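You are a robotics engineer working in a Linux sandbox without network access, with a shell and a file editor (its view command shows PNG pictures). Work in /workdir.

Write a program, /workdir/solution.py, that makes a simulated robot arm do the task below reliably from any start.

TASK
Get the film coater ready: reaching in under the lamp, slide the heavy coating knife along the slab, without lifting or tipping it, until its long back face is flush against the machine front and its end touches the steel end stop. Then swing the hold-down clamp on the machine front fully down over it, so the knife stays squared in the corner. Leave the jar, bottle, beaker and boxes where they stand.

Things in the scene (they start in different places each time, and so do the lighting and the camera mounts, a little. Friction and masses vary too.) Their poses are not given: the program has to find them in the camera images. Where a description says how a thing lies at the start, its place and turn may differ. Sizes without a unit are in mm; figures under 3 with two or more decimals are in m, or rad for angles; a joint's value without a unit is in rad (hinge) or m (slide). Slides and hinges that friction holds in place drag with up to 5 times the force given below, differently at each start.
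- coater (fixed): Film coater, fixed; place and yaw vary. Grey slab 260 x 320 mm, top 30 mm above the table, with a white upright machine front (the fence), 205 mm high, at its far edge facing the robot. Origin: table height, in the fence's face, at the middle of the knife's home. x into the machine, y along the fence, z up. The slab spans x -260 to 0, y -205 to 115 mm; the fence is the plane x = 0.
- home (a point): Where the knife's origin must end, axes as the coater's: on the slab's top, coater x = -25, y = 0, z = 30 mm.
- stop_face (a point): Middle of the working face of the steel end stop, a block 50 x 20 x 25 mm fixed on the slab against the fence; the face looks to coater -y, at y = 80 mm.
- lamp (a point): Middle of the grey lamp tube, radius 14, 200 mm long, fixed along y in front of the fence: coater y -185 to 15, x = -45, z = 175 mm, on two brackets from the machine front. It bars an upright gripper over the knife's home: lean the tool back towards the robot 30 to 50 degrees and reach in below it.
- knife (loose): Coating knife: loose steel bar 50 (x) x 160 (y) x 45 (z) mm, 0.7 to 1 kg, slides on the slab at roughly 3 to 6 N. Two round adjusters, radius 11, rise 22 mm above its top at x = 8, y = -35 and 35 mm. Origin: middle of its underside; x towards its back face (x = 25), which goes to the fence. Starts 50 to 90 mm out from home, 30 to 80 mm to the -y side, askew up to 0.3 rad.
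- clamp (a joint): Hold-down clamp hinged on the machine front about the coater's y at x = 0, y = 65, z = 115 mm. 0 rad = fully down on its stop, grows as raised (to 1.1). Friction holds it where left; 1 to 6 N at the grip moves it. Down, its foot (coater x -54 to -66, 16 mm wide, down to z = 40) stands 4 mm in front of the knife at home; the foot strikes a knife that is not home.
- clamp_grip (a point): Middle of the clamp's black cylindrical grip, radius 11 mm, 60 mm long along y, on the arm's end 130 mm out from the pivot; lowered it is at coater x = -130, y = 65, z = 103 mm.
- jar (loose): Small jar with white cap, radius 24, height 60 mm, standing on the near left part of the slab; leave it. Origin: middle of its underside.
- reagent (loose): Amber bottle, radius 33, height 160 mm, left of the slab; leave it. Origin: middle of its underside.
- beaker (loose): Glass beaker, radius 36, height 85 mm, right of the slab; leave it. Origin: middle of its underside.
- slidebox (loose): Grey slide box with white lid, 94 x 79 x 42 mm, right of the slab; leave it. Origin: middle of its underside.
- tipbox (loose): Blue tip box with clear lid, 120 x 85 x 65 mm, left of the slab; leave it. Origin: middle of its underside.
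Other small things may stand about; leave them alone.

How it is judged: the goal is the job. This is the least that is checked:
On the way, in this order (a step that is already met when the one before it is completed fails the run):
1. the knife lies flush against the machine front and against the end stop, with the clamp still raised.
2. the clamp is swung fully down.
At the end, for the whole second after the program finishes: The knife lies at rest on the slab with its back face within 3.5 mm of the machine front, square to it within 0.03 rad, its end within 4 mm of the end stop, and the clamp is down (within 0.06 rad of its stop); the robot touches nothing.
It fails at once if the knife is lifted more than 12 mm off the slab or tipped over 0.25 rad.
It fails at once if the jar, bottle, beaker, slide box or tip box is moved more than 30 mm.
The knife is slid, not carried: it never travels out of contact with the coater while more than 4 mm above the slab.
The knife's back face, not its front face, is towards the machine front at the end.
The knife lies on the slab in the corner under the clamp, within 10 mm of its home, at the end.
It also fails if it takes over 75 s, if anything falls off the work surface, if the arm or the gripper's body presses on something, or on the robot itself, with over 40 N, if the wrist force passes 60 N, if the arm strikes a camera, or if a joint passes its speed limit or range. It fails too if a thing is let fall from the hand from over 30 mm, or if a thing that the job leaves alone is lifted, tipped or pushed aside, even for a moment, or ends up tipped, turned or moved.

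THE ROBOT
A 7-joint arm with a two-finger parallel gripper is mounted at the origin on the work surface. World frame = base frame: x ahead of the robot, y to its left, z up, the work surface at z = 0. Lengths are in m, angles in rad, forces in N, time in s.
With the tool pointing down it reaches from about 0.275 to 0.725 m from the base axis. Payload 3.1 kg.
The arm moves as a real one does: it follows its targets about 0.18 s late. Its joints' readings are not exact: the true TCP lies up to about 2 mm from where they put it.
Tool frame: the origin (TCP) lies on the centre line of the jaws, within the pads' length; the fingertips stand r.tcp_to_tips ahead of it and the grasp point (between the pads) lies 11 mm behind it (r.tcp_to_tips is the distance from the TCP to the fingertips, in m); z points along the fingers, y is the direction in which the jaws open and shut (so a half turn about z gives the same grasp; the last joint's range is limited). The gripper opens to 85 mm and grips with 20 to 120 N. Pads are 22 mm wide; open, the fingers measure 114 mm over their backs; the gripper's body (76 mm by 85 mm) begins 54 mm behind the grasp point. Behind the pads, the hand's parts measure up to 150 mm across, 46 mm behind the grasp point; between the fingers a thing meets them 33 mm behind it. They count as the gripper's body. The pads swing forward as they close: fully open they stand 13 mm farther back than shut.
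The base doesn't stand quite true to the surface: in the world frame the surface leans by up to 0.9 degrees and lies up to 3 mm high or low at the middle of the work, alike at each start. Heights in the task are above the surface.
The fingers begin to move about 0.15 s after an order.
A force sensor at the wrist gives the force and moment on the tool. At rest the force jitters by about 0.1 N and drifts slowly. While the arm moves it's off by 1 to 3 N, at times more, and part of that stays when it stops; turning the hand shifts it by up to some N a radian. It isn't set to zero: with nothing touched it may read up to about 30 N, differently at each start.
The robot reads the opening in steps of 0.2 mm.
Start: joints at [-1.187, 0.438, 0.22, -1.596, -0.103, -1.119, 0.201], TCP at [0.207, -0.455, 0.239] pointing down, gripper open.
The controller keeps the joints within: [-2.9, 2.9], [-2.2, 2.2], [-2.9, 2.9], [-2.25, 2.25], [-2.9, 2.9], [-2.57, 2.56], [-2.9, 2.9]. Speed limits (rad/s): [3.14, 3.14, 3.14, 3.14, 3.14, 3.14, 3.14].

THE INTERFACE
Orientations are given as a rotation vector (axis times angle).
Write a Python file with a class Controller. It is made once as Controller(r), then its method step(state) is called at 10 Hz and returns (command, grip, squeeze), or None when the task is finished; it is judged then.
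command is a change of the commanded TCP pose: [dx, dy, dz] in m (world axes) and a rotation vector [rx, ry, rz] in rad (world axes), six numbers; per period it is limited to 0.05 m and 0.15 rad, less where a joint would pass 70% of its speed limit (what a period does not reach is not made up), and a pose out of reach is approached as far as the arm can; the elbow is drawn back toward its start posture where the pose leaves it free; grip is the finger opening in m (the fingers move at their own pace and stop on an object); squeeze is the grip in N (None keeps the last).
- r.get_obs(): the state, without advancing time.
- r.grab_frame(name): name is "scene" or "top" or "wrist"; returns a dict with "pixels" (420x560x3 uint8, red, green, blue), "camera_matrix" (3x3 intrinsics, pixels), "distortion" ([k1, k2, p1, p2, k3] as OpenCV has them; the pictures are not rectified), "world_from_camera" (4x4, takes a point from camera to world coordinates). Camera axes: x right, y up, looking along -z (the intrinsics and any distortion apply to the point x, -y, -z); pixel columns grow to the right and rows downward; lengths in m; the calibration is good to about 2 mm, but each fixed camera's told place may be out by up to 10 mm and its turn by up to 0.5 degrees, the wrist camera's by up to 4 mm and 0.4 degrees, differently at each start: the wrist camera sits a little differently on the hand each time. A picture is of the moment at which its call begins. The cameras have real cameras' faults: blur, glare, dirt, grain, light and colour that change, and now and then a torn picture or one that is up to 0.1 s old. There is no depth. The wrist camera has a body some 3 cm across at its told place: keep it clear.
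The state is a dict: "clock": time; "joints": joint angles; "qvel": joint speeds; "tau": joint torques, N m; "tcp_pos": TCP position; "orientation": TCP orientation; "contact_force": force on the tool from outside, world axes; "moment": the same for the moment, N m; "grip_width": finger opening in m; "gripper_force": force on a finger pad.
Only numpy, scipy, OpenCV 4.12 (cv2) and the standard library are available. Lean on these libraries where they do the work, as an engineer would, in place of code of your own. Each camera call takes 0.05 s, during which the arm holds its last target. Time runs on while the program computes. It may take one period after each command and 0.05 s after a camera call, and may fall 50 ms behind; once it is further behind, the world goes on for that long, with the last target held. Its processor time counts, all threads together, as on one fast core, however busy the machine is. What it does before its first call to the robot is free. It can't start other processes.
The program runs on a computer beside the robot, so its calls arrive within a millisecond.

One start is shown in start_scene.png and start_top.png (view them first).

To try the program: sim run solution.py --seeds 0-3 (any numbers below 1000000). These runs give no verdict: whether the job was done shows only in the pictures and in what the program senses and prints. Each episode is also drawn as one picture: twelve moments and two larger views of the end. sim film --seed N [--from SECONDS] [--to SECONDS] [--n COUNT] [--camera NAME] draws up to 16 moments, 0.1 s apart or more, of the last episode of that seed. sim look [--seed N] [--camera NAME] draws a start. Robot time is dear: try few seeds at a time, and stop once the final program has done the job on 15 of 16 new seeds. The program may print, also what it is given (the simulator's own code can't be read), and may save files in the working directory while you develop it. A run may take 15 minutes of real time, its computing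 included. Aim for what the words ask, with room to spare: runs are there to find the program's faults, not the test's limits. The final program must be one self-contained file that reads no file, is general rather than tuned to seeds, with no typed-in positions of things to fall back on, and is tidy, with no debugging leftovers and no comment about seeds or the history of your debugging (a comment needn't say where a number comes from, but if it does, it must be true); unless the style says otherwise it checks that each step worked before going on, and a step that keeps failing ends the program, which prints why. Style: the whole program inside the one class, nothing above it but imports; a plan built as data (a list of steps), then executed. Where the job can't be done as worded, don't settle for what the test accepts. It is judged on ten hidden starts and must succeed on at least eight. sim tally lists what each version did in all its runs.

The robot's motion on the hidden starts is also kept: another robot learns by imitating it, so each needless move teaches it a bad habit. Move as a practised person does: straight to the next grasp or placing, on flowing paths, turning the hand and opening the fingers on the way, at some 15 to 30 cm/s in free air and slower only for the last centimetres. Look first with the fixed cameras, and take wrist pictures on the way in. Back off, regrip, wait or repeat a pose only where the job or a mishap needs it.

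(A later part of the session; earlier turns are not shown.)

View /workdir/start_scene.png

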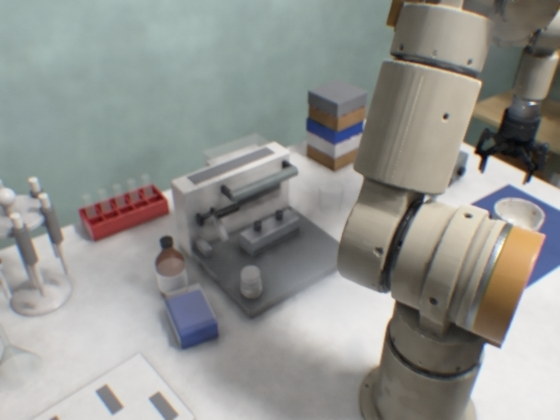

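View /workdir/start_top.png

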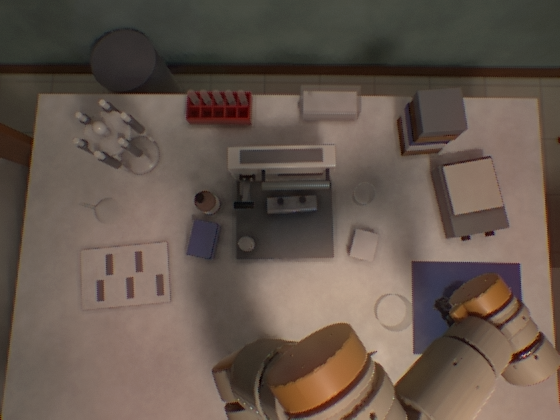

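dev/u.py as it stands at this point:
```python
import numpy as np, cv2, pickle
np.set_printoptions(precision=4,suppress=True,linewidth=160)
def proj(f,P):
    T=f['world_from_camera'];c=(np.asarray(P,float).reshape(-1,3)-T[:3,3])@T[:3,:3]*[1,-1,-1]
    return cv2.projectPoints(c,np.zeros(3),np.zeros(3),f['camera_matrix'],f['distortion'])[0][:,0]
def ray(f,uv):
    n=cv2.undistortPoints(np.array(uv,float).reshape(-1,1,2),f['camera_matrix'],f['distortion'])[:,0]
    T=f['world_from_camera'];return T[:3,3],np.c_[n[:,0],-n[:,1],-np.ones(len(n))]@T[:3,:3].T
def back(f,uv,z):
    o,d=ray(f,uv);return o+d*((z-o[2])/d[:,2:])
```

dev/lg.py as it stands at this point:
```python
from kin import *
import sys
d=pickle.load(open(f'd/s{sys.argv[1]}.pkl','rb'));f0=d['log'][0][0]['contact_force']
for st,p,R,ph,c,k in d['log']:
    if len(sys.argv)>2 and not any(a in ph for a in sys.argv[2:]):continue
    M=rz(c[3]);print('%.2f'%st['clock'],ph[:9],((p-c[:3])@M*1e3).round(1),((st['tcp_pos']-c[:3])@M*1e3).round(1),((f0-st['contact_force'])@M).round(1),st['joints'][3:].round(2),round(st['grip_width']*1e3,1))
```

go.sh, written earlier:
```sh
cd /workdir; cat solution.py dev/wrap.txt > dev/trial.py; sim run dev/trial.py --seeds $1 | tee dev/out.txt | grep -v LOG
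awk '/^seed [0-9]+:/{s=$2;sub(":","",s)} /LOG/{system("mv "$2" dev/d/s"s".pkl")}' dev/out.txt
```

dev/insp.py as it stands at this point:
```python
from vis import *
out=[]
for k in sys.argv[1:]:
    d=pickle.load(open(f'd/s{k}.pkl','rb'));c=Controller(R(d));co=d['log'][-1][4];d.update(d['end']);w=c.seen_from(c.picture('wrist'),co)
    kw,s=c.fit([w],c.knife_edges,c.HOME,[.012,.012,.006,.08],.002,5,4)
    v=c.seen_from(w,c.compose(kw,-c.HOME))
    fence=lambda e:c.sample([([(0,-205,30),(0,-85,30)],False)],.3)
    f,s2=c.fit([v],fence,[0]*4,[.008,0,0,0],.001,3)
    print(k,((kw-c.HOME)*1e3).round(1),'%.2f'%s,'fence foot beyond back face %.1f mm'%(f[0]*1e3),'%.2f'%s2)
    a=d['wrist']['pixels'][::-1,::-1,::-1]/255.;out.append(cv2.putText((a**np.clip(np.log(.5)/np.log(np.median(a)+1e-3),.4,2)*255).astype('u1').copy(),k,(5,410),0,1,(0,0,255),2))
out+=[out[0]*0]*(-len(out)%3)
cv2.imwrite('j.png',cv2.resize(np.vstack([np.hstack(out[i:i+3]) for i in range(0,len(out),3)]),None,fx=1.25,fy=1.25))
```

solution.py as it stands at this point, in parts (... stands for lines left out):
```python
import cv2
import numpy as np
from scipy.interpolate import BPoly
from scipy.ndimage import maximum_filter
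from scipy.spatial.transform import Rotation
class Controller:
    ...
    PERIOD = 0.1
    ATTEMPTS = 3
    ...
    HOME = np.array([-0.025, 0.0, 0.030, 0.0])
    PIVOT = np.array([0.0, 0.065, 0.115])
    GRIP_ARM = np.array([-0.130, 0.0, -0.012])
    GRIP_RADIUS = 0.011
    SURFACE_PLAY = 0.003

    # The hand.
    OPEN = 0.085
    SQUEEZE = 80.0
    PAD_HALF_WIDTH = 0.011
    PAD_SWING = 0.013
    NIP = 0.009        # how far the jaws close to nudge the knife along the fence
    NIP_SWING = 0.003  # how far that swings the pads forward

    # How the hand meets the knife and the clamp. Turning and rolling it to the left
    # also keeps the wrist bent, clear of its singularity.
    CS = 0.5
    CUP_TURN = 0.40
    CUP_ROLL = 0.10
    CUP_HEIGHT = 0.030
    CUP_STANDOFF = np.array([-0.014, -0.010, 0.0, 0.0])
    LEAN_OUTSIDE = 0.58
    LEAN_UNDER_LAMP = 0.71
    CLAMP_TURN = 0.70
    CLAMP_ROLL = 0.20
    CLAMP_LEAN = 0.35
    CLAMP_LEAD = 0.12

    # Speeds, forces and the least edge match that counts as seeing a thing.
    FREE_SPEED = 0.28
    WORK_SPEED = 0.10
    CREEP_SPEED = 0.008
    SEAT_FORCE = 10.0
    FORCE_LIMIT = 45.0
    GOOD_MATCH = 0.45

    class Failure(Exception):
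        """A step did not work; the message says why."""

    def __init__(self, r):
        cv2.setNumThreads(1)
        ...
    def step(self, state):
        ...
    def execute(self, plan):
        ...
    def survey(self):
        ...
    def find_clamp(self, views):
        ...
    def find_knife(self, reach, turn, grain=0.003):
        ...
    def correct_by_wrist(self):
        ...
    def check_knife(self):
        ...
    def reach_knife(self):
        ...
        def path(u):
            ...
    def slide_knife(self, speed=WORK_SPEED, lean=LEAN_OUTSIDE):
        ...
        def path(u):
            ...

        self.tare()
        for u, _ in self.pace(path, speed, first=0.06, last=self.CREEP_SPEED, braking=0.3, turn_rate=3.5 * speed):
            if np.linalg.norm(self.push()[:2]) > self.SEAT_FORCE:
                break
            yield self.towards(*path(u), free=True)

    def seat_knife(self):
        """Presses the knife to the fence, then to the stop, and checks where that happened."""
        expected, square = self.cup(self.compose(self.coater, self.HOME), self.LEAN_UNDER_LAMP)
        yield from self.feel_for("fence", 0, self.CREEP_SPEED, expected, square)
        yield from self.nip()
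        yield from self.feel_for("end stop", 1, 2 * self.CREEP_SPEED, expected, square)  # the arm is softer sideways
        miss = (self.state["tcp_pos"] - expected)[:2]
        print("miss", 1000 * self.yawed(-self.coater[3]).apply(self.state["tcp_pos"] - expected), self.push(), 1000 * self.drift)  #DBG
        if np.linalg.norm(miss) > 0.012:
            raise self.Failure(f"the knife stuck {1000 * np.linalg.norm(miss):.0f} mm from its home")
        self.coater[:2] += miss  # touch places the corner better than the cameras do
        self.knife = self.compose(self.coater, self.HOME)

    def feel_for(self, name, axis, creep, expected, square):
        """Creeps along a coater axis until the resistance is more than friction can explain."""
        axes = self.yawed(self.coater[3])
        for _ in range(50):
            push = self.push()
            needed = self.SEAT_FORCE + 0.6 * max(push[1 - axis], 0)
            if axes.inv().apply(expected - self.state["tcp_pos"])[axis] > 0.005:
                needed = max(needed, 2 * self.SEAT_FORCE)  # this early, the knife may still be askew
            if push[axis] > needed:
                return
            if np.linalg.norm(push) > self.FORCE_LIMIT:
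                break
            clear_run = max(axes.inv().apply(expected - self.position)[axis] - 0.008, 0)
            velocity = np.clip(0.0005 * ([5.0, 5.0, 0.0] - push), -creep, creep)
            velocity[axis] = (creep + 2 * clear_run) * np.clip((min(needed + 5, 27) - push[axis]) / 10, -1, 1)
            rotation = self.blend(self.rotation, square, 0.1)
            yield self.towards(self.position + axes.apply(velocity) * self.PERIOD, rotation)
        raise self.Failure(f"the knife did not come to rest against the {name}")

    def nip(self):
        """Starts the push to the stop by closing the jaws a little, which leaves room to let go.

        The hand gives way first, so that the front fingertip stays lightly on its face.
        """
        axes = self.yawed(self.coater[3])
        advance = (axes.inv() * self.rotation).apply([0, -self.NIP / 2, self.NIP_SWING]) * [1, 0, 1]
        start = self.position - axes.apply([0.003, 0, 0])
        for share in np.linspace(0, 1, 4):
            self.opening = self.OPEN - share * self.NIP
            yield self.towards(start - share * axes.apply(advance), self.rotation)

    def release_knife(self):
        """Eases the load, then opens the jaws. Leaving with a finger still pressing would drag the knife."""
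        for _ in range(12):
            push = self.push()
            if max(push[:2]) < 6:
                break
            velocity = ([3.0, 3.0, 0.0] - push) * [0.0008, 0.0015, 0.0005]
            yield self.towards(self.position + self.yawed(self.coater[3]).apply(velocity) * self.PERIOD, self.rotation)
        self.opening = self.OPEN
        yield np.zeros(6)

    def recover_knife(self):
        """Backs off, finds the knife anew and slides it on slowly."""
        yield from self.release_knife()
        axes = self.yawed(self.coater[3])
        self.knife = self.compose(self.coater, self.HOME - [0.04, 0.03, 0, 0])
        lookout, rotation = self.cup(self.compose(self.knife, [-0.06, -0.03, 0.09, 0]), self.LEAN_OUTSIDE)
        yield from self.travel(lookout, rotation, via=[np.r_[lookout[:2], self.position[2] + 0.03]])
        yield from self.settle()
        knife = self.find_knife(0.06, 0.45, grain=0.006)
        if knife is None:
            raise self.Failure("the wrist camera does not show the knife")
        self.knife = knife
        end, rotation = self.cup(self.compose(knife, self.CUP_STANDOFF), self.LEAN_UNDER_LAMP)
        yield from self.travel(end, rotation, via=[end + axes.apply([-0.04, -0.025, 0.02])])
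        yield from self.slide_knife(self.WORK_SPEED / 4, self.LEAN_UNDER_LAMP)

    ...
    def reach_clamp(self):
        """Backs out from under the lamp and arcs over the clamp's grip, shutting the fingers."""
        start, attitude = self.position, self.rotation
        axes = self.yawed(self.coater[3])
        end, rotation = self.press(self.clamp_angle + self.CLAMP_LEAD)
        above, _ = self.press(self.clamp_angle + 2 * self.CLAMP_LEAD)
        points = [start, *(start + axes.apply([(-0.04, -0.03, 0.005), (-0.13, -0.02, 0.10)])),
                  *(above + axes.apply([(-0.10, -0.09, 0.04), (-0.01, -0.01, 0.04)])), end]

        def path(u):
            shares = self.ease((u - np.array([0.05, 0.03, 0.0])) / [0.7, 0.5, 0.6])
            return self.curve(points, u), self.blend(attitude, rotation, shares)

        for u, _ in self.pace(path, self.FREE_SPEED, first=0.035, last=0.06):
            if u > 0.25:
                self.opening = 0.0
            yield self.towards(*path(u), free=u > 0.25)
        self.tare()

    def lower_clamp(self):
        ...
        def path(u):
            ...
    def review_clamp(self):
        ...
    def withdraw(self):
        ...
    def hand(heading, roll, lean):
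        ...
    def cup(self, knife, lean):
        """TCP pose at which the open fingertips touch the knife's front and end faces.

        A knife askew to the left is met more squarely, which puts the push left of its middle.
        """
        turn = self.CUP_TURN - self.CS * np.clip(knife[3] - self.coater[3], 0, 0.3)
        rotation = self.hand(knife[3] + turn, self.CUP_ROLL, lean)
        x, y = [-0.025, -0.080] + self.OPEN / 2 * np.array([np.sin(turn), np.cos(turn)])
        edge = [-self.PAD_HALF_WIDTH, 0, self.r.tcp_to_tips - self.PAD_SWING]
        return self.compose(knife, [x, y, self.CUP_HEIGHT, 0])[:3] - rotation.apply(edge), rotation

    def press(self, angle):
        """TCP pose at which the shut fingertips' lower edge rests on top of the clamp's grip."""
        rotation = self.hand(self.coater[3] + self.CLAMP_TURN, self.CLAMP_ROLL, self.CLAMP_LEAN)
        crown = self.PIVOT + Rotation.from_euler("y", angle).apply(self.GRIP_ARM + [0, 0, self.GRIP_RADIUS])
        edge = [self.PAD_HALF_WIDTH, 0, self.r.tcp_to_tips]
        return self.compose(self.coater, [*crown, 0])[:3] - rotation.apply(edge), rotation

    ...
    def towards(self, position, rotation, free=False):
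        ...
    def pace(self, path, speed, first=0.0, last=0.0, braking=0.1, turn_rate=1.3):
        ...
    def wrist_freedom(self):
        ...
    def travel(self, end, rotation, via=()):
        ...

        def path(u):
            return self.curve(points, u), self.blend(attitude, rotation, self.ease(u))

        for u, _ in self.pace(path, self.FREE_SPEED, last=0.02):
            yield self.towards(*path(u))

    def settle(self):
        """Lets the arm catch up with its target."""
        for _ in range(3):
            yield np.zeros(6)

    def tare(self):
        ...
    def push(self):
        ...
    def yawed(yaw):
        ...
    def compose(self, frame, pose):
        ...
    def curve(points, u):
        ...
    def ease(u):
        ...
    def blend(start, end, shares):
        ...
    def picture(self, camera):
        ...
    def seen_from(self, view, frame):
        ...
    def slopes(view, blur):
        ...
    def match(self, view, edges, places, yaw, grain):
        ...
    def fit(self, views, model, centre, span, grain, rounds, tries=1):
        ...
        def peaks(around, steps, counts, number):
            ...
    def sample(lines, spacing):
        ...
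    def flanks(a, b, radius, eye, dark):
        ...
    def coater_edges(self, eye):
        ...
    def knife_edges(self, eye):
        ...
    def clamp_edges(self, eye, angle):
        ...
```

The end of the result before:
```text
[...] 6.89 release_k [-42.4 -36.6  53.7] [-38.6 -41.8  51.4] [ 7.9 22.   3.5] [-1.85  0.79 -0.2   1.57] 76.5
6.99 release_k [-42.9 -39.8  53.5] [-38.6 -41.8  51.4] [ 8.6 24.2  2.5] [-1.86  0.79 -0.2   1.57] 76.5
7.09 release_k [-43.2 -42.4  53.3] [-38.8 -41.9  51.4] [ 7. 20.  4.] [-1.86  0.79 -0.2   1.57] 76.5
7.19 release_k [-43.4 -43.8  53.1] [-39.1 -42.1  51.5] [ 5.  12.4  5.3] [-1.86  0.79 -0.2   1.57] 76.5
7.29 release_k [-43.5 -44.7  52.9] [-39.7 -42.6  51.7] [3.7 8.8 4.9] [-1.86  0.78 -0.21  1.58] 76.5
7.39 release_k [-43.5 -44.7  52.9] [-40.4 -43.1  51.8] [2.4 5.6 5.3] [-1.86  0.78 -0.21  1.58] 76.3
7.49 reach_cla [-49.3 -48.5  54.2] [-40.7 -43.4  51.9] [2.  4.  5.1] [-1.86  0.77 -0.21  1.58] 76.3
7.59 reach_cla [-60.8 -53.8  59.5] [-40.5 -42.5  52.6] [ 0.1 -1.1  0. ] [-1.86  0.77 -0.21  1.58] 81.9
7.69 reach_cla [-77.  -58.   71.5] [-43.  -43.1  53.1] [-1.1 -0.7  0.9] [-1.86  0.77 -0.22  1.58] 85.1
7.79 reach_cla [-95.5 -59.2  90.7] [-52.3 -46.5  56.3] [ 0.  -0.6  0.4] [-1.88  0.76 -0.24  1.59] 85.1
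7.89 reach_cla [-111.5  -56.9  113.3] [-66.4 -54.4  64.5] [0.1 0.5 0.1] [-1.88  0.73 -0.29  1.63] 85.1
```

```bash
cd /workdir/dev; python3 insp.py 9 10 11 12 13 14; grep -A12 "seed 12" out.txt | grep sight; grep -A16 "seed 12" out.txt | tail -5; python3 - <<'E'
from u import *
o=[]
for k in range(9,15):
    d=pickle.load(open(f'd/s{k}.pkl','rb'));a=d['end']['wrist']['pixels'][::-1,::-1,::-1][80:220,320:490].astype('f4')
    a=np.sqrt(a+2);a=np.clip((a-np.percentile(a,1))/(np.percentile(a,95)-np.percentile(a,1)),0,1)*255
    o.append(cv2.resize(a.astype('u1'),None,fx=4,fy=4,interpolation=cv2.INTER_CUBIC))
cv2.imwrite('j.png',np.vstack([np.hstack(o[:3]),np.hstack(o[3:])]))
E
python3 lg.py 12 seat release | sed -n 14,42p | cut -c1-105
```

View /workdir/dev/j.png

```text
9 [ 1.1  4.4 -3.9 13.4] 0.47 fence foot beyond back face -0.2 mm 1.01
10 [ 5.  -0.  -4.  13.4] 0.48 fence foot beyond back face 0.5 mm 0.62
11 [  2.9   9.8  -0.1 -26.8] 0.42 fence foot beyond back face 7.8 mm 0.60
12 [ 0.2  3.4  1.6 -1.5] 0.31 fence foot beyond back face -0.8 mm 0.80
13 [ -3.1   5.3   2.6 -17.9] 0.44 fence foot beyond back face 5.0 mm 0.76
14 [ -7.1  -0.6   9.8 -19.4] 0.40 fence foot beyond back face 4.8 mm 0.83
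    sight [ 0.5796  0.0493  0.0311 -0.3252] 0.62694323
    sight [ 0.5799  0.0496  0.0311 -0.3252] 0.6035459
    sight [ 0.5802  0.0494  0.0311 -0.3297] 0.67835927
    sight [ 0.5809  0.0498  0.0311 -0.3163] 0.7401682
--
seed 12 drawn, picture: /workdir/pics/film_29_12.png
seed 13 drawn, picture: /workdir/pics/film_29_13.png
seed 14 drawn, picture: /workdir/pics/film_29_14.png
4 run
7.88 seat_knif [-33.9 -48.4  49. ] [-36.  -51.7  48.5] [ 7.3 -0.4 -0.8] [-1.68  1.72 -0.39  1.14] 85.1
7.98 seat_knif [-33.3 -48.1  49. ] [-35.4 -51.5  48.5] [ 7.8 -0.2 -0.9] [-1.68  1.72 -0.39  1.14] 85.1
8.08 seat_knif [-32.7 -47.9  49.1] [-34.8 -51.3  48.5] [ 8.5  0.  -1.1] [-1.67  1.71 -0.38  1.14] 85.1
8.18 seat_knif [-32.3 -47.7  49.2] [-34.4 -51.2  48.4] [10.5  0.8 -2.7] [-1.67  1.71 -0.38  1.14] 85.1
8.28 seat_knif [-35.3 -47.7  49.2] [-34.3 -51.1  48.3] [13.6  1.5 -4.9] [-1.67  1.7  -0.38  1.15] 85.1
8.38 seat_knif [-36.4 -47.7  50.1] [-34.1 -51.1  48.3] [16.8  2.4 -5.2] [-1.67  1.7  -0.37  1.15] 85.1
8.48 seat_knif [-37.6 -47.7  51. ] [-33.9 -51.2  48.6] [15.5  0.4  1.9] [-1.68  1.7  -0.37  1.14] 85.1
8.58 seat_knif [-38.8 -47.7  51.9] [-34.7 -52.   49.3] [12.8  1.   4.9] [-1.68  1.71 -0.37  1.13] 82.4
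8.68 seat_knif [-39.  -46.1  51.8] [-35.4 -52.2  50.3] [9.6 1.5 3.5] [-1.68  1.71 -0.37  1.12] 79.7
8.78 seat_knif [-39.3 -44.5  51.6] [-36.7 -52.   51.1] [11.6  1.7  2.5] [-1.69  1.71 -0.37  1.12] 76.8
8.88 seat_knif [-39.5 -42.9  51.4] [-37.3 -51.3  51.4] [9.1 2.7 4.1] [-1.69  1.72 -0.37  1.12] 76.5
8.98 seat_knif [-39.7 -41.3  51.2] [-37.4 -50.9  51.5] [9.1 2.3 4.2] [-1.69  1.72 -0.37  1.11] 76.5
9.08 seat_knif [-39.9 -39.7  51.1] [-37.6 -50.6  51.4] [9.4 2.3 3.8] [-1.69  1.73 -0.37  1.11] 76.5
9.18 seat_knif [-40.1 -38.1  50.9] [-37.6 -50.5  51.3] [10.5  2.5  3.1] [-1.7   1.73 -0.36  1.1 ] 76.5
9.28 seat_knif [-40.4 -36.5  50.8] [-37.7 -49.8  51.2] [11.5  3.4  2.9] [-1.7   1.74 -0.36  1.1 ] 76.5
9.38 seat_knif [-40.7 -34.9  50.6] [-37.7 -47.4  51.4] [10.3  2.6  4.3] [-1.7   1.74 -0.36  1.1 ] 76.5
9.48 seat_knif [-41.  -33.3  50.4] [-37.6 -46.5  51.4] [11.3  8.1  2.4] [-1.7   1.75 -0.36  1.09] 76.5
9.58 seat_knif [-41.3 -31.8  50.4] [-37.6 -46.4  51.4] [12.1 12.2  1.3] [-1.7   1.75 -0.36  1.09] 76.5
9.68 seat_knif [-41.7 -30.6  50.4] [-37.6 -46.3  51.5] [12.9 15.2  0.5] [-1.7   1.76 -0.36  1.09] 76.5
9.78 release_k [-43.5 -28.6  50.4] [-38.6 -41.8  51.7] [13.5 18.3 -0.5] [-1.7   1.77 -0.36  1.09] 76.5
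9.88 release_k [-44.3 -31.2  50.5] [-38.6 -41.8  51.9] [13.6 19.6 -1.2] [-1.7   1.77 -0.36  1.08] 76.5
9.98 release_k [-45.  -32.9  50.5] [-38.9 -41.9  52.1] [11.8 14.1 -0.4] [-1.7   1.77 -0.36  1.08] 76.5
10.08 release_k [-45.3 -33.9  50.3] [-39.3 -42.1  52.4] [8.1 9.5 3.6] [-1.7   1.77 -0.36  1.08] 76.5
10.18 release_k [-45.6 -35.   50.1] [-39.8 -42.4  52.8] [7.  9.7 4.9] [-1.7   1.77 -0.37  1.08] 76.5
10.28 release_k [-45.8 -35.5  49.8] [-40.2 -42.7  53.2] [5.  6.  6.1] [-1.7   1.78 -0.37  1.08] 76.5
10.38 release_k [-45.8 -35.5  49.8] [-40.4 -42.7  53.6] [4.3 4.8 5.5] [-1.7   1.78 -0.38  1.08] 76.5
16.07 seat_knif [-43.8 -51.6  49.1] [-47.3 -49.   47.3] [ 0.4 -0.3 -0.1] [-1.99  0.85  0.2   1.84] 85.1
16.18 seat_knif [-43.  -51.3  49.1] [-46.6 -49.5  47.1] [ 0.6  0.1 -0.1] [-1.99  0.82  0.19  1.87] 85.1
16.27 seat_knif [-42.2 -51.1  49.2] [-45.1 -50.   48.1] [ 0.3  0.  -0.4] [-1.99  0.8   0.19  1.89] 85.1
```

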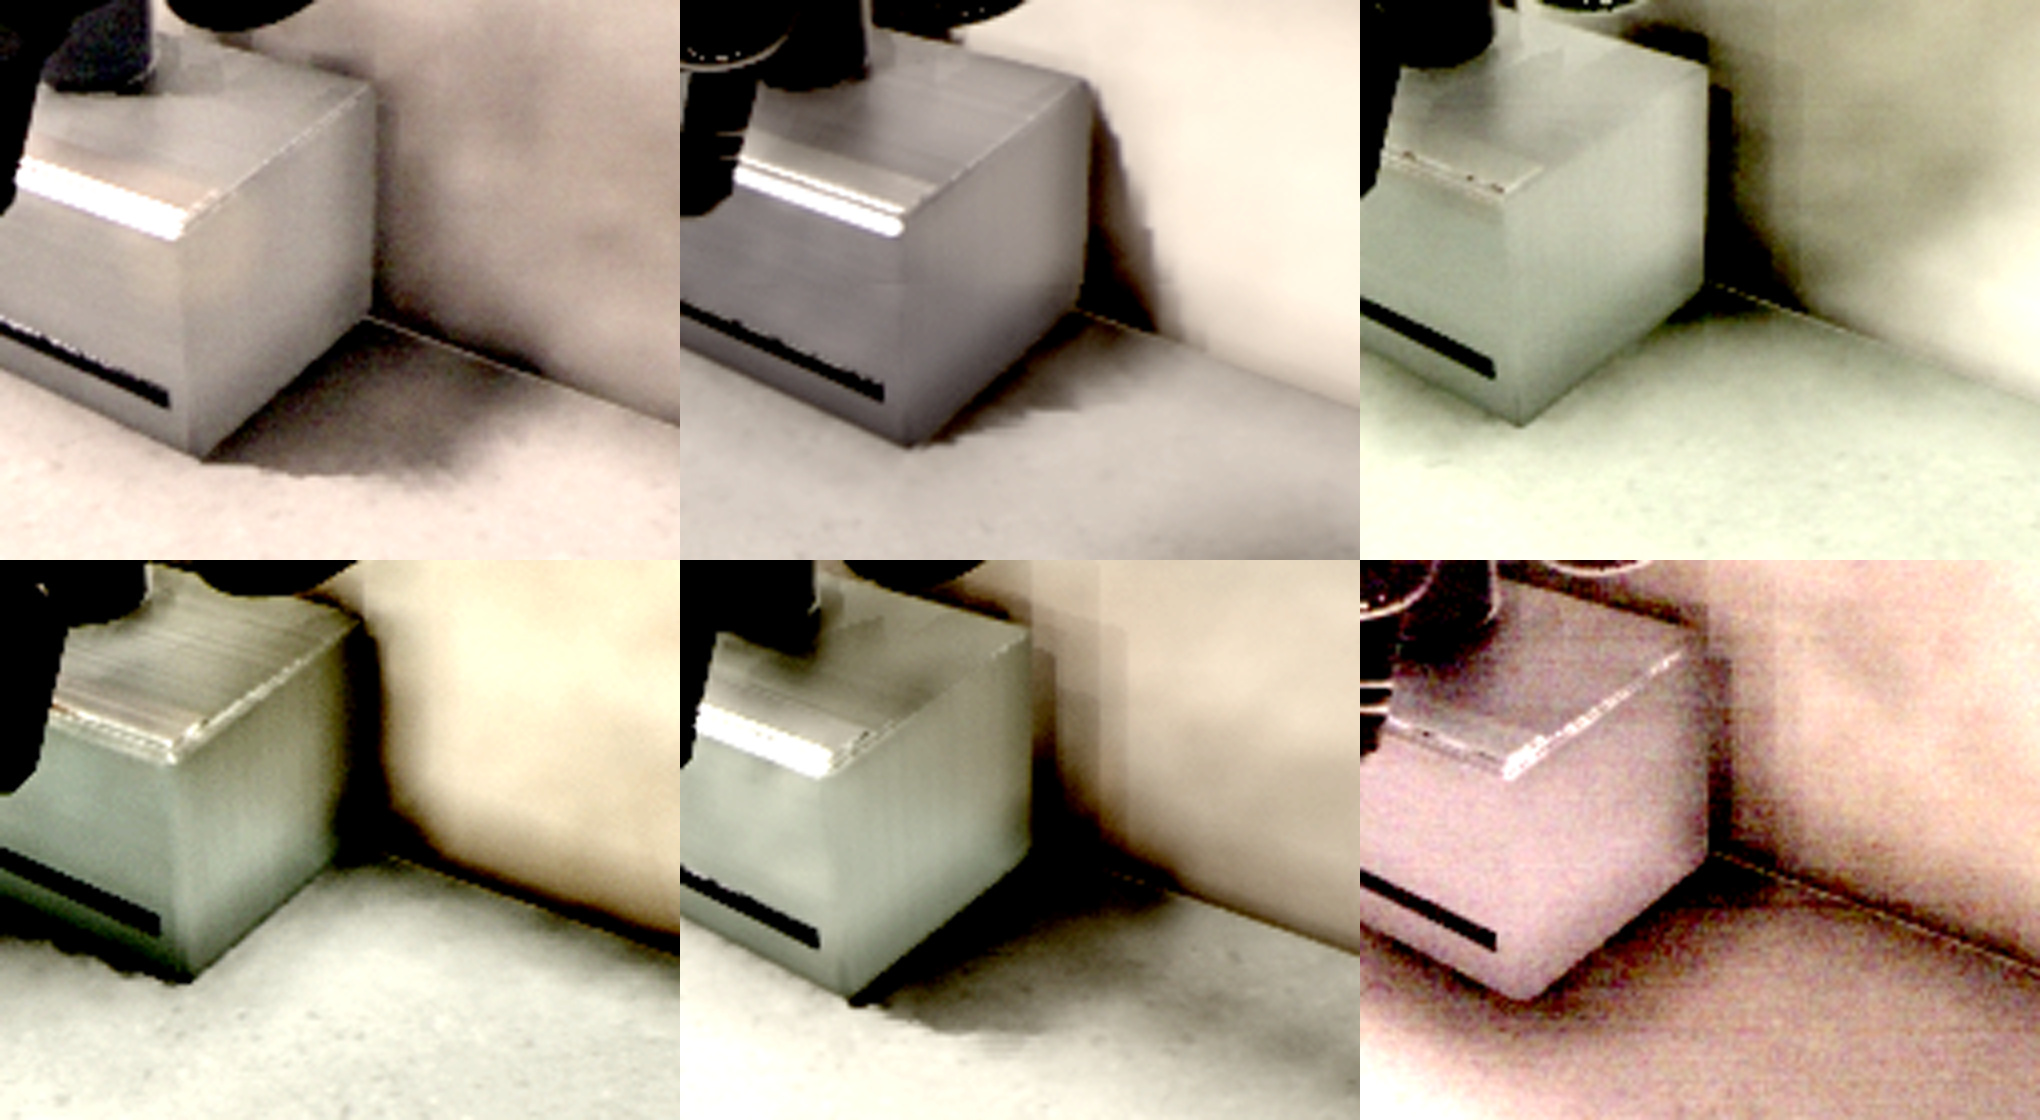

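```bash
cd /workdir; python3 - <<'E'
s=open('solution.py').read()
def rep(a,b):
    global s
    assert s.count(a)==1,a
    s=s.replace(a,b)
def between(a,b,new):
    global s
    i=s.index(a);j=s.index(b,i);s=s[:i]+new+s[j:]
between("    def seat_knife","    def recover_knife",'''    def seat_knife(self):
        """Presses the knife to the fence, then to the stop, and checks where that happened."""
        yield from self.feel_for("fence", 0, self.CREEP_SPEED)
        yield from self.nip()
        yield from self.feel_for("end stop", 1, 2 * self.CREEP_SPEED)  # the arm is softer sideways
        miss = (self.state["tcp_pos"] - self.seated()[0])[:2]
        print("miss", 1000 * self.yawed(-self.coater[3]).apply(self.state["tcp_pos"] - self.seated()[0]), self.push(), 1000 * self.drift)  #DBG
        if np.linalg.norm(miss) > 0.012:
            raise self.Failure(f"the knife stuck {1000 * np.linalg.norm(miss):.0f} mm from its home")
        self.coater[:2] += miss  # touch places the corner better than the cameras do

    def feel_for(self, name, axis, creep):
        """Creeps along a coater axis until the resistance is more than friction can explain."""
        expected, square = self.seated()
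        for _ in range(50):
            push = self.push()
            left = self.yawed(-self.coater[3]).apply(expected - self.state["tcp_pos"])[axis]
            needed = self.SEAT_FORCE + 0.5 * max(push[1 - axis], 0)
            if left > 0.006:
                needed = max(needed, 2 * self.SEAT_FORCE)  # this early, the knife may still be askew
            if push[axis] > needed:
                return
            if np.linalg.norm(push) > self.FORCE_LIMIT:
                break
            move = self.give(5.0)
            move[axis] = creep * self.PERIOD * np.clip((min(needed + 5, 27) - push[axis]) / 10, -1, 1)
            yield self.nudge(move, self.blend(self.rotation, square, 0.1))
        raise self.Failure(f"the knife did not come to rest against the {name}")

    def nip(self):
        """Starts the push to the stop by closing the jaws a little, which leaves room to let go.

        The hand gives way meanwhile, so that the front fingertip stays lightly on its face.
        """
        yield self.nudge([-0.0025, 0, 0])
        yield self.nudge(self.give(5.0))
        for opening in np.linspace(self.OPEN, self.NIPPED, 4)[1:]:
            before = self.seated()[0]
            self.opening = opening
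            room = self.yawed(-self.coater[3]).apply(self.seated()[0] - before) * [1, 0, 1]
            yield self.nudge(room + self.give(8.0))

    def release_knife(self):
        """Eases the load, then opens the jaws. Leaving with a finger still pressing would drag the knife."""
        for _ in range(12):
            if max(self.push()[:2]) < 8:
                break
            yield self.nudge(self.give(4.0))
        self.opening = self.OPEN
        yield self.nudge([0, -0.002, 0])

''')
rep("    def settle(self",'''    def nudge(self, move, rotation=None):
        """The command for a small move in the coater's axes."""
        rotation = self.rotation if rotation is None else rotation
        return self.towards(self.position + self.yawed(self.coater[3]).apply(move), rotation)

    def give(self, load):
        """A small move towards pressing into the corner with `load`, and a little downward.

        Without the downward part, the fingertips' friction would rock the knife up.
        """
        push = self.push()
        return ([load, load, -2 - 0.5 * max(push[0], 0)] - push) * self.ADMITTANCE * self.PERIOD

    def settle(self''')
rep("    GOOD_MATCH =","    ADMITTANCE = np.array([0.0005, 0.0013, 0.0007])  # m/s per N along the coater's axes\n    GOOD_MATCH =")
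between("    NIP = ","\n    # How the hand","")
rep("    OPEN = 0.085\n","    OPEN = 0.085\n    NIPPED = 0.076\n")
rep("    CS = 0.5\n","");rep("self.CS","0.5")
rep("self.OPEN / 2 *","self.opening / 2 *")
rep("self.r.tcp_to_tips - self.PAD_SWING]","self.r.tcp_to_tips - self.PAD_SWING * (self.opening / self.OPEN) ** 2]")
rep("    def press(self",'''    def seated(self):
        """TCP pose that cups the knife at its home."""
        return self.cup(self.compose(self.coater, self.HOME), self.LEAN_UNDER_LAMP)

    def press(self''')
rep("[(-0.04, -0.03, 0.005), (-0.13, -0.02, 0.10)]","[(-0.035, -0.04, 0.005), (-0.135, -0.02, 0.10)]")
open('solution.py','w').write(s)
E
cd dev; cat > gap.py <<'E'
from u import *
import sys
o=[]
for k in sys.argv[1:]:
    d=pickle.load(open(f'd/s{k}.pkl','rb'));a=d['end']['wrist']['pixels'][::-1,::-1,::-1][80:220,320:490].astype('f4')
    a=np.sqrt(a+2);a=np.clip((a-a.min())/(np.percentile(a,95)-a.min()),0,1)**.8*255
    o.append(cv2.putText(cv2.resize(a.astype('u1'),None,fx=3,fy=3,interpolation=cv2.INTER_CUBIC),k,(5,410),0,1,(0,0,255),2))
o+=[o[0]*0]*(-len(o)%4)
cv2.imwrite('j.png',np.vstack([np.hstack(o[i:i+4]) for i in range(0,len(o),4)]))
E
export OMP_NUM_THREADS=1; python3 push2d.py; sh go.sh 11-14 | grep -vE "drawn|sight|coater"; python3 insp.py 11 12 13 14; python3 gap.py 11 12 13 14; for k in 11 14; do python3 lg.py $k seat release | tail -22|cut -c1-105; python3 lg.py $k reach_clamp | head -5|cut -c1-105; done
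```

View /workdir/dev/j.png

```text
bad 2 of 600 | x y yaw ms mp ok gapx gapy yaw peak T
[[-81.79 -30.27  -0.26   0.42   0.96   2.     4.22   0.89   0.02  24.31  12.9 ]
 [-71.51 -30.95   0.3    0.18   1.01   2.     0.     0.14   0.    37.22  10.3 ]]
[[ 0.    0.17  0.   26.63  5.8 ]
 [ 0.    0.41  0.   32.06  6.5 ]
 [ 4.22  0.89  0.02 37.22 12.9 ]]
seed 11: ran (17.04 s, 0.14 s of it while the program computed)
  peaks (forces smoothed over 0.04 s; joint_speed as a share of its limit): {'wrist_N': 26.77, 'joint_speed': 0.6}
  printed:
    clamp 0.9500000000000001 0.78524196
    knife [-0.108  -0.033   0.03   -0.2386] 0.8187392 [ 0.5173 -0.0563  0.03   -0.3681]
    miss [-2.5763 -4.0594 -2.6533] [  9.6373  17.2273 -10.8647] [ 1.0951 -0.1218  2.3959]
    check [-2. -3.  0.  0.] 0.45299682
    stop -0.002546484027871526 -0.04966133432143766 5.846798107473933 [  0.3533   1.4172 -15.769 ]
    The knife is in its corner and the clamp is down.
seed 12: ran (18.48 s, 0.18 s of it while the program computed)
  peaks (forces smoothed over 0.04 s; joint_speed as a share of its limit): {'wrist_N': 28.33, 'joint_speed': 0.61}
  printed:
    clamp 0.8 0.8028661
    knife [-0.1    -0.069   0.03   -0.2267] 0.7310049 [ 0.5863  0.0474  0.03   -0.3207]
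    miss [ 4.6424  0.7206 -3.2234] [ 9.4367 14.8403 -5.2996] [ 0.6234 -0.1457  1.9585]
    check [-4. -1.  0.  0.] 0.5365319
    stop -0.0022226476444784926 -0.025150154530226076 2.354475426295924 [ -2.1173  -2.1347 -15.6806]
    The knife is in its corner and the clamp is down.
seed 13: ran (18.32 s, 0.12 s of it while the program computed)
  peaks (forces smoothed over 0.04 s; joint_speed as a share of its limit): {'wrist_N': 26.91, 'joint_speed': 0.43}
  printed:
    clamp 0.9750000000000001 0.9050689
    knife [-0.112  -0.033   0.03   -0.2863] 0.764671 [ 0.5979 -0.0173  0.03   -0.3587]
    miss [-0.096  -2.9719 -0.6481] [ 8.6984 15.5896 -9.2792] [ 0.2692 -0.3568  1.5189]
    check [-1. -5.  0.  0.] 0.35598236
    stop -0.002914673836814319 -0.05578912926924056 5.993647056710558 [  2.4823   7.0336 -18.6425]
    The knife is in its corner and the clamp is down.
seed 14: ran (15.62 s, 0.12 s of it while the program computed)
  peaks (forces smoothed over 0.04 s; joint_speed as a share of its limit): {'wrist_N': 43.72, 'joint_speed': 0.38}
  printed:
    clamp 0.7000000000000001 0.4396854
    knife [-0.089  -0.054   0.03    0.1312] 0.72721153 [ 0.5721 -0.0216  0.03    0.2468]
    miss [-1.0818 -4.7207 -1.4738] [ 6.2747 15.1903 -5.6587] [-0.0869 -2.918   1.4831]
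    check [-2. -1.  0.  0.] 0.32615733
    stop -0.0025190532610131072 -0.043533539373634765 6.706314009525787 [  7.023    1.5173 -18.8727]
    The knife is in its corner and the clamp is down.
4 run
11 [  3.7   7.3  -4.6 -26.8] 0.46 fence foot beyond back face 5.5 mm 0.61
12 [ 5.8  6.3 -8.2  3. ] 0.40 fence foot beyond back face 1.0 mm 0.75
13 [-7.6 -1.   3.7 -6. ] 0.44 fence foot beyond back face 2.0 mm 0.79
14 [ -5.5  -1.1   3.5 -20.9] 0.43 fence foot beyond back face 6.8 mm 0.80
5.64 seat_knif [-42.2 -49.6  48.8] [-45.4 -53.7  47.3] [ 3.1 -0.3 -2.3] [-1.77  1.56 -0.49  1.01] 85.1
5.74 seat_knif [-41.4 -49.1  48.7] [-44.9 -53.5  46.4] [ 3.1  1.2 -2.8] [-1.77  1.56 -0.49  1.01] 85.1
5.84 seat_knif [-40.6 -48.7  48.6] [-44.2 -53.1  45.7] [ 3.8  1.4 -2.3] [-1.77  1.55 -0.48  1.01] 85.1
5.94 seat_knif [-39.8 -48.1  48.3] [-43.2 -52.7  46.1] [4.7 0.8 1.4] [-1.77  1.55 -0.47  1.02] 85.1
6.04 seat_knif [-39.  -47.7  47.8] [-41.7 -52.4  46.9] [3.6 1.3 2.2] [-1.77  1.54 -0.46  1.02] 85.1
6.14 seat_knif [-38.4 -47.3  47.3] [-41.  -52.2  47. ] [9.3 2.2 0.8] [-1.77  1.54 -0.46  1.02] 85.1
6.24 seat_knif [-40.9 -47.3  47.3] [-40.7 -52.1  46.7] [16.2  4.2 -5.4] [-1.78  1.54 -0.45  1.02] 85.1
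6.34 seat_knif [-41.8 -47.5  47.1] [-40.3 -52.1  46.5] [ 24.3   6.  -11.2] [-1.78  1.53 -0.45  1.02] 85.1
6.44 seat_knif [-43.4 -47.1  47.6] [-40.4 -52.1  46.6] [18.8  4.6 -8.7] [-1.78  1.53 -0.45  1.02] 85.1
6.54 seat_knif [-44.6 -46.5  48.1] [-40.7 -52.1  46.7] [10.1  3.2 -3.4] [-1.78  1.53 -0.44  1.01] 85.1
6.64 seat_knif [-45.7 -45.8  48.5] [-41.3 -52.3  47.4] [ 9.2  2.7 -3.5] [-1.79  1.54 -0.44  1.  ] 82.4
6.74 seat_knif [-45.8 -44.2  48.3] [-42.2 -51.5  47.9] [ 7.7  4.4 -3.5] [-1.79  1.54 -0.44  0.99] 79.7
6.84 seat_knif [-46.2 -42.6  48.2] [-43.4 -51.   48.4] [12.5  6.3 -6.5] [-1.8   1.54 -0.44  0.98] 76.8
6.94 seat_knif [-46.3 -41.   48.3] [-43.9 -51.1  48.5] [ 8.3  7.6 -6.4] [-1.8   1.55 -0.43  0.98] 76.5
7.04 seat_knif [-46.5 -39.7  48.4] [-44.1 -51.   48.4] [ 8.8 10.8 -8.3] [-1.8   1.55 -0.43  0.97] 76.5
7.14 seat_knif [-46.7 -38.9  48.7] [-44.2 -50.9  48.4] [  9.5  14.3 -10.1] [-1.81  1.56 -0.42  0.97] 76.5
7.24 release_k [-44.4 -36.5  48.9] [-41.8 -46.8  48.4] [ 10.1  17.1 -10.9] [-1.81  1.56 -0.42  0.96] 76.5
7.34 release_k [-44.6 -38.4  49.2] [-42.1 -46.8  48.4] [ 10.   18.6 -10. ] [-1.81  1.57 -0.42  0.96] 76.5
7.44 release_k [-44.9 -40.1  49.2] [-42.4 -46.9  48.5] [ 9.4 16.7 -6.5] [-1.81  1.57 -0.41  0.96] 76.5
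7.54 release_k [-45.1 -41.3  48.9] [-42.6 -47.   48.5] [ 9.  12.7 -3.3] [-1.81  1.57 -0.42  0.96] 76.5
7.64 release_k [-45.2 -41.8  48.7] [-42.8 -47.1  48.5] [ 6.9  8.2 -2.3] [-1.81  1.56 -0.42  0.96] 76.5
7.74 release_k [-45.2 -43.8  48.7] [-42.9 -47.3  48.5] [ 5.8  4.7 -1.7] [-1.81  1.56 -0.42  0.97] 76.5
7.84 reach_cla [-50.1 -48.5  49.9] [-43.1 -47.6  48.5] [ 6.3  3.5 -1.4] [-1.81  1.56 -0.42  0.97] 76.5
7.94 reach_cla [-60.2 -55.1  54.8] [-42.9 -48.   48.5] [ 0.4 -0.8  0.6] [-1.81  1.55 -0.42  0.97] 81.9
8.04 reach_cla [-75.3 -60.5  66.3] [-45.4 -49.8  49.5] [-0.2  0.4  0.7] [-1.82  1.54 -0.42  0.98] 85.1
8.14 reach_cla [-92.5 -62.5  85.3] [-53.8 -52.4  52. ] [-0.6 -0.9  1.4] [-1.83  1.51 -0.43  1.01] 85.1
8.24 reach_cla [-106.9  -60.5  108.2] [-65.9 -60.6  59.2] [0.4 0.8 0.9] [-1.84  1.43 -0.45  1.1 ] 85.1
4.83 seat_knif [-43.8 -51.3  48.7] [-47.1 -53.6  49. ] [4.2 1.1 1.4] [-1.83  0.84 -0.25  1.51] 85.1
4.92 seat_knif [-43.  -50.8  48.3] [-45.2 -52.3  49.3] [4.  1.  1.4] [-1.83  0.84 -0.25  1.52] 85.1
5.03 seat_knif [-42.2 -50.4  48. ] [-44.1 -51.6  49.3] [ 6.6  1.5 -1. ] [-1.83  0.84 -0.25  1.52] 85.1
5.12 seat_knif [-41.5 -50.   47.8] [-43.3 -51.3  49. ] [ 7.2  1.8 -3.1] [-1.82  0.83 -0.25  1.53] 85.1
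5.22 seat_knif [-40.8 -49.6  47.7] [-42.4 -51.   48.8] [ 7.4  2.2 -3.7] [-1.82  0.83 -0.24  1.53] 85.1
5.33 seat_knif [-40.2 -49.3  47.5] [-41.7 -50.6  48.5] [ 7.7  2.3 -3.7] [-1.82  0.83 -0.24  1.54] 85.1
5.42 seat_knif [-39.6 -49.   47.4] [-41.  -50.3  48.3] [ 8.7  2.6 -4.4] [-1.82  0.82 -0.24  1.54] 85.1
5.53 seat_knif [-39.  -48.8  47.3] [-40.4 -50.   48.1] [ 9.2  3.  -5.1] [-1.82  0.82 -0.24  1.55] 85.1
5.62 seat_knif [-41.5 -48.8  47.3] [-40.2 -49.9  47.9] [13.6  4.5 -9.9] [-1.82  0.81 -0.24  1.55] 85.1
5.72 seat_knif [-42.1 -48.9  47.4] [-40.  -49.8  47.9] [ 18.    5.6 -12.7] [-1.82  0.81 -0.24  1.56] 85.1
5.83 seat_knif [-44.2 -49.3  48.1] [-39.6 -49.7  47.8] [ 27.9  11.  -16.2] [-1.82  0.81 -0.23  1.56] 85.1
5.92 seat_knif [-46.1 -49.7  49. ] [-39.7 -49.4  47.8] [ 23.3  11.  -17.4] [-1.83  0.81 -0.23  1.56] 85.1
6.03 seat_knif [-47.8 -50.   50.2] [-40.4 -49.2  48.1] [ 22.   10.4 -21.6] [-1.83  0.81 -0.23  1.56] 82.7
6.12 seat_knif [-48.3 -48.4  51. ] [-41.1 -50.3  48.6] [ 15.   11.6 -20.3] [-1.84  0.8  -0.22  1.55] 80.0
6.22 seat_knif [-48.5 -47.3  51.4] [-41.9 -51.3  49.4] [  8.6  12.5 -11.7] [-1.84  0.8  -0.22  1.55] 77.0
6.33 release_k [-47.6 -44.   51.4] [-41.8 -46.8  49.6] [ 6.2 15.1 -5.7] [-1.85  0.8  -0.21  1.55] 76.8
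6.42 release_k [-47.6 -45.6  51.2] [-42.6 -46.9  49.7] [ 4.3 16.3 -1.5] [-1.85  0.8  -0.21  1.55] 76.8
6.53 release_k [-47.6 -47.1  51. ] [-43.2 -47.4  49.7] [ 4.5 15.4 -1. ] [-1.85  0.8  -0.21  1.55] 76.5
6.62 release_k [-47.6 -48.2  50.7] [-43.3 -47.5  49.7] [ 3.7 12.3  0.4] [-1.85  0.8  -0.21  1.56] 76.5
6.72 release_k [-47.6 -48.9  50.3] [-43.4 -47.6  49.7] [3.1 8.8 1.4] [-1.85  0.79 -0.21  1.56] 76.5
6.83 release_k [-47.6 -50.9  50.3] [-43.6 -48.   49.7] [3.8 6.2 0.8] [-1.85  0.79 -0.21  1.56] 76.5
6.92 reach_cla [-52.2 -55.4  51.5] [-43.6 -48.1  49.8] [3.  4.4 2.4] [-1.85  0.78 -0.21  1.56] 76.5
7.03 reach_cla [-62.1 -61.9  56.1] [-44.1 -47.7  50. ] [ 0.4 -1.3  0.3] [-1.85  0.78 -0.21  1.57] 81.9
7.12 reach_cla [-77.1 -67.2  66.7] [-46.2 -49.2  50.5] [-0.7 -0.1  0.8] [-1.86  0.77 -0.22  1.57] 85.1
7.22 reach_cla [-94.9 -69.1  84.3] [-54.2 -53.5  53.3] [-0.9 -0.7  0.6] [-1.87  0.76 -0.24  1.58] 85.1
7.33 reach_cla [-111.   -67.1  105.4] [-67.  -62.1  60.5] [-0.2 -0.7 -0.1] [-1.87  0.74 -0.28  1.61] 85.1
```

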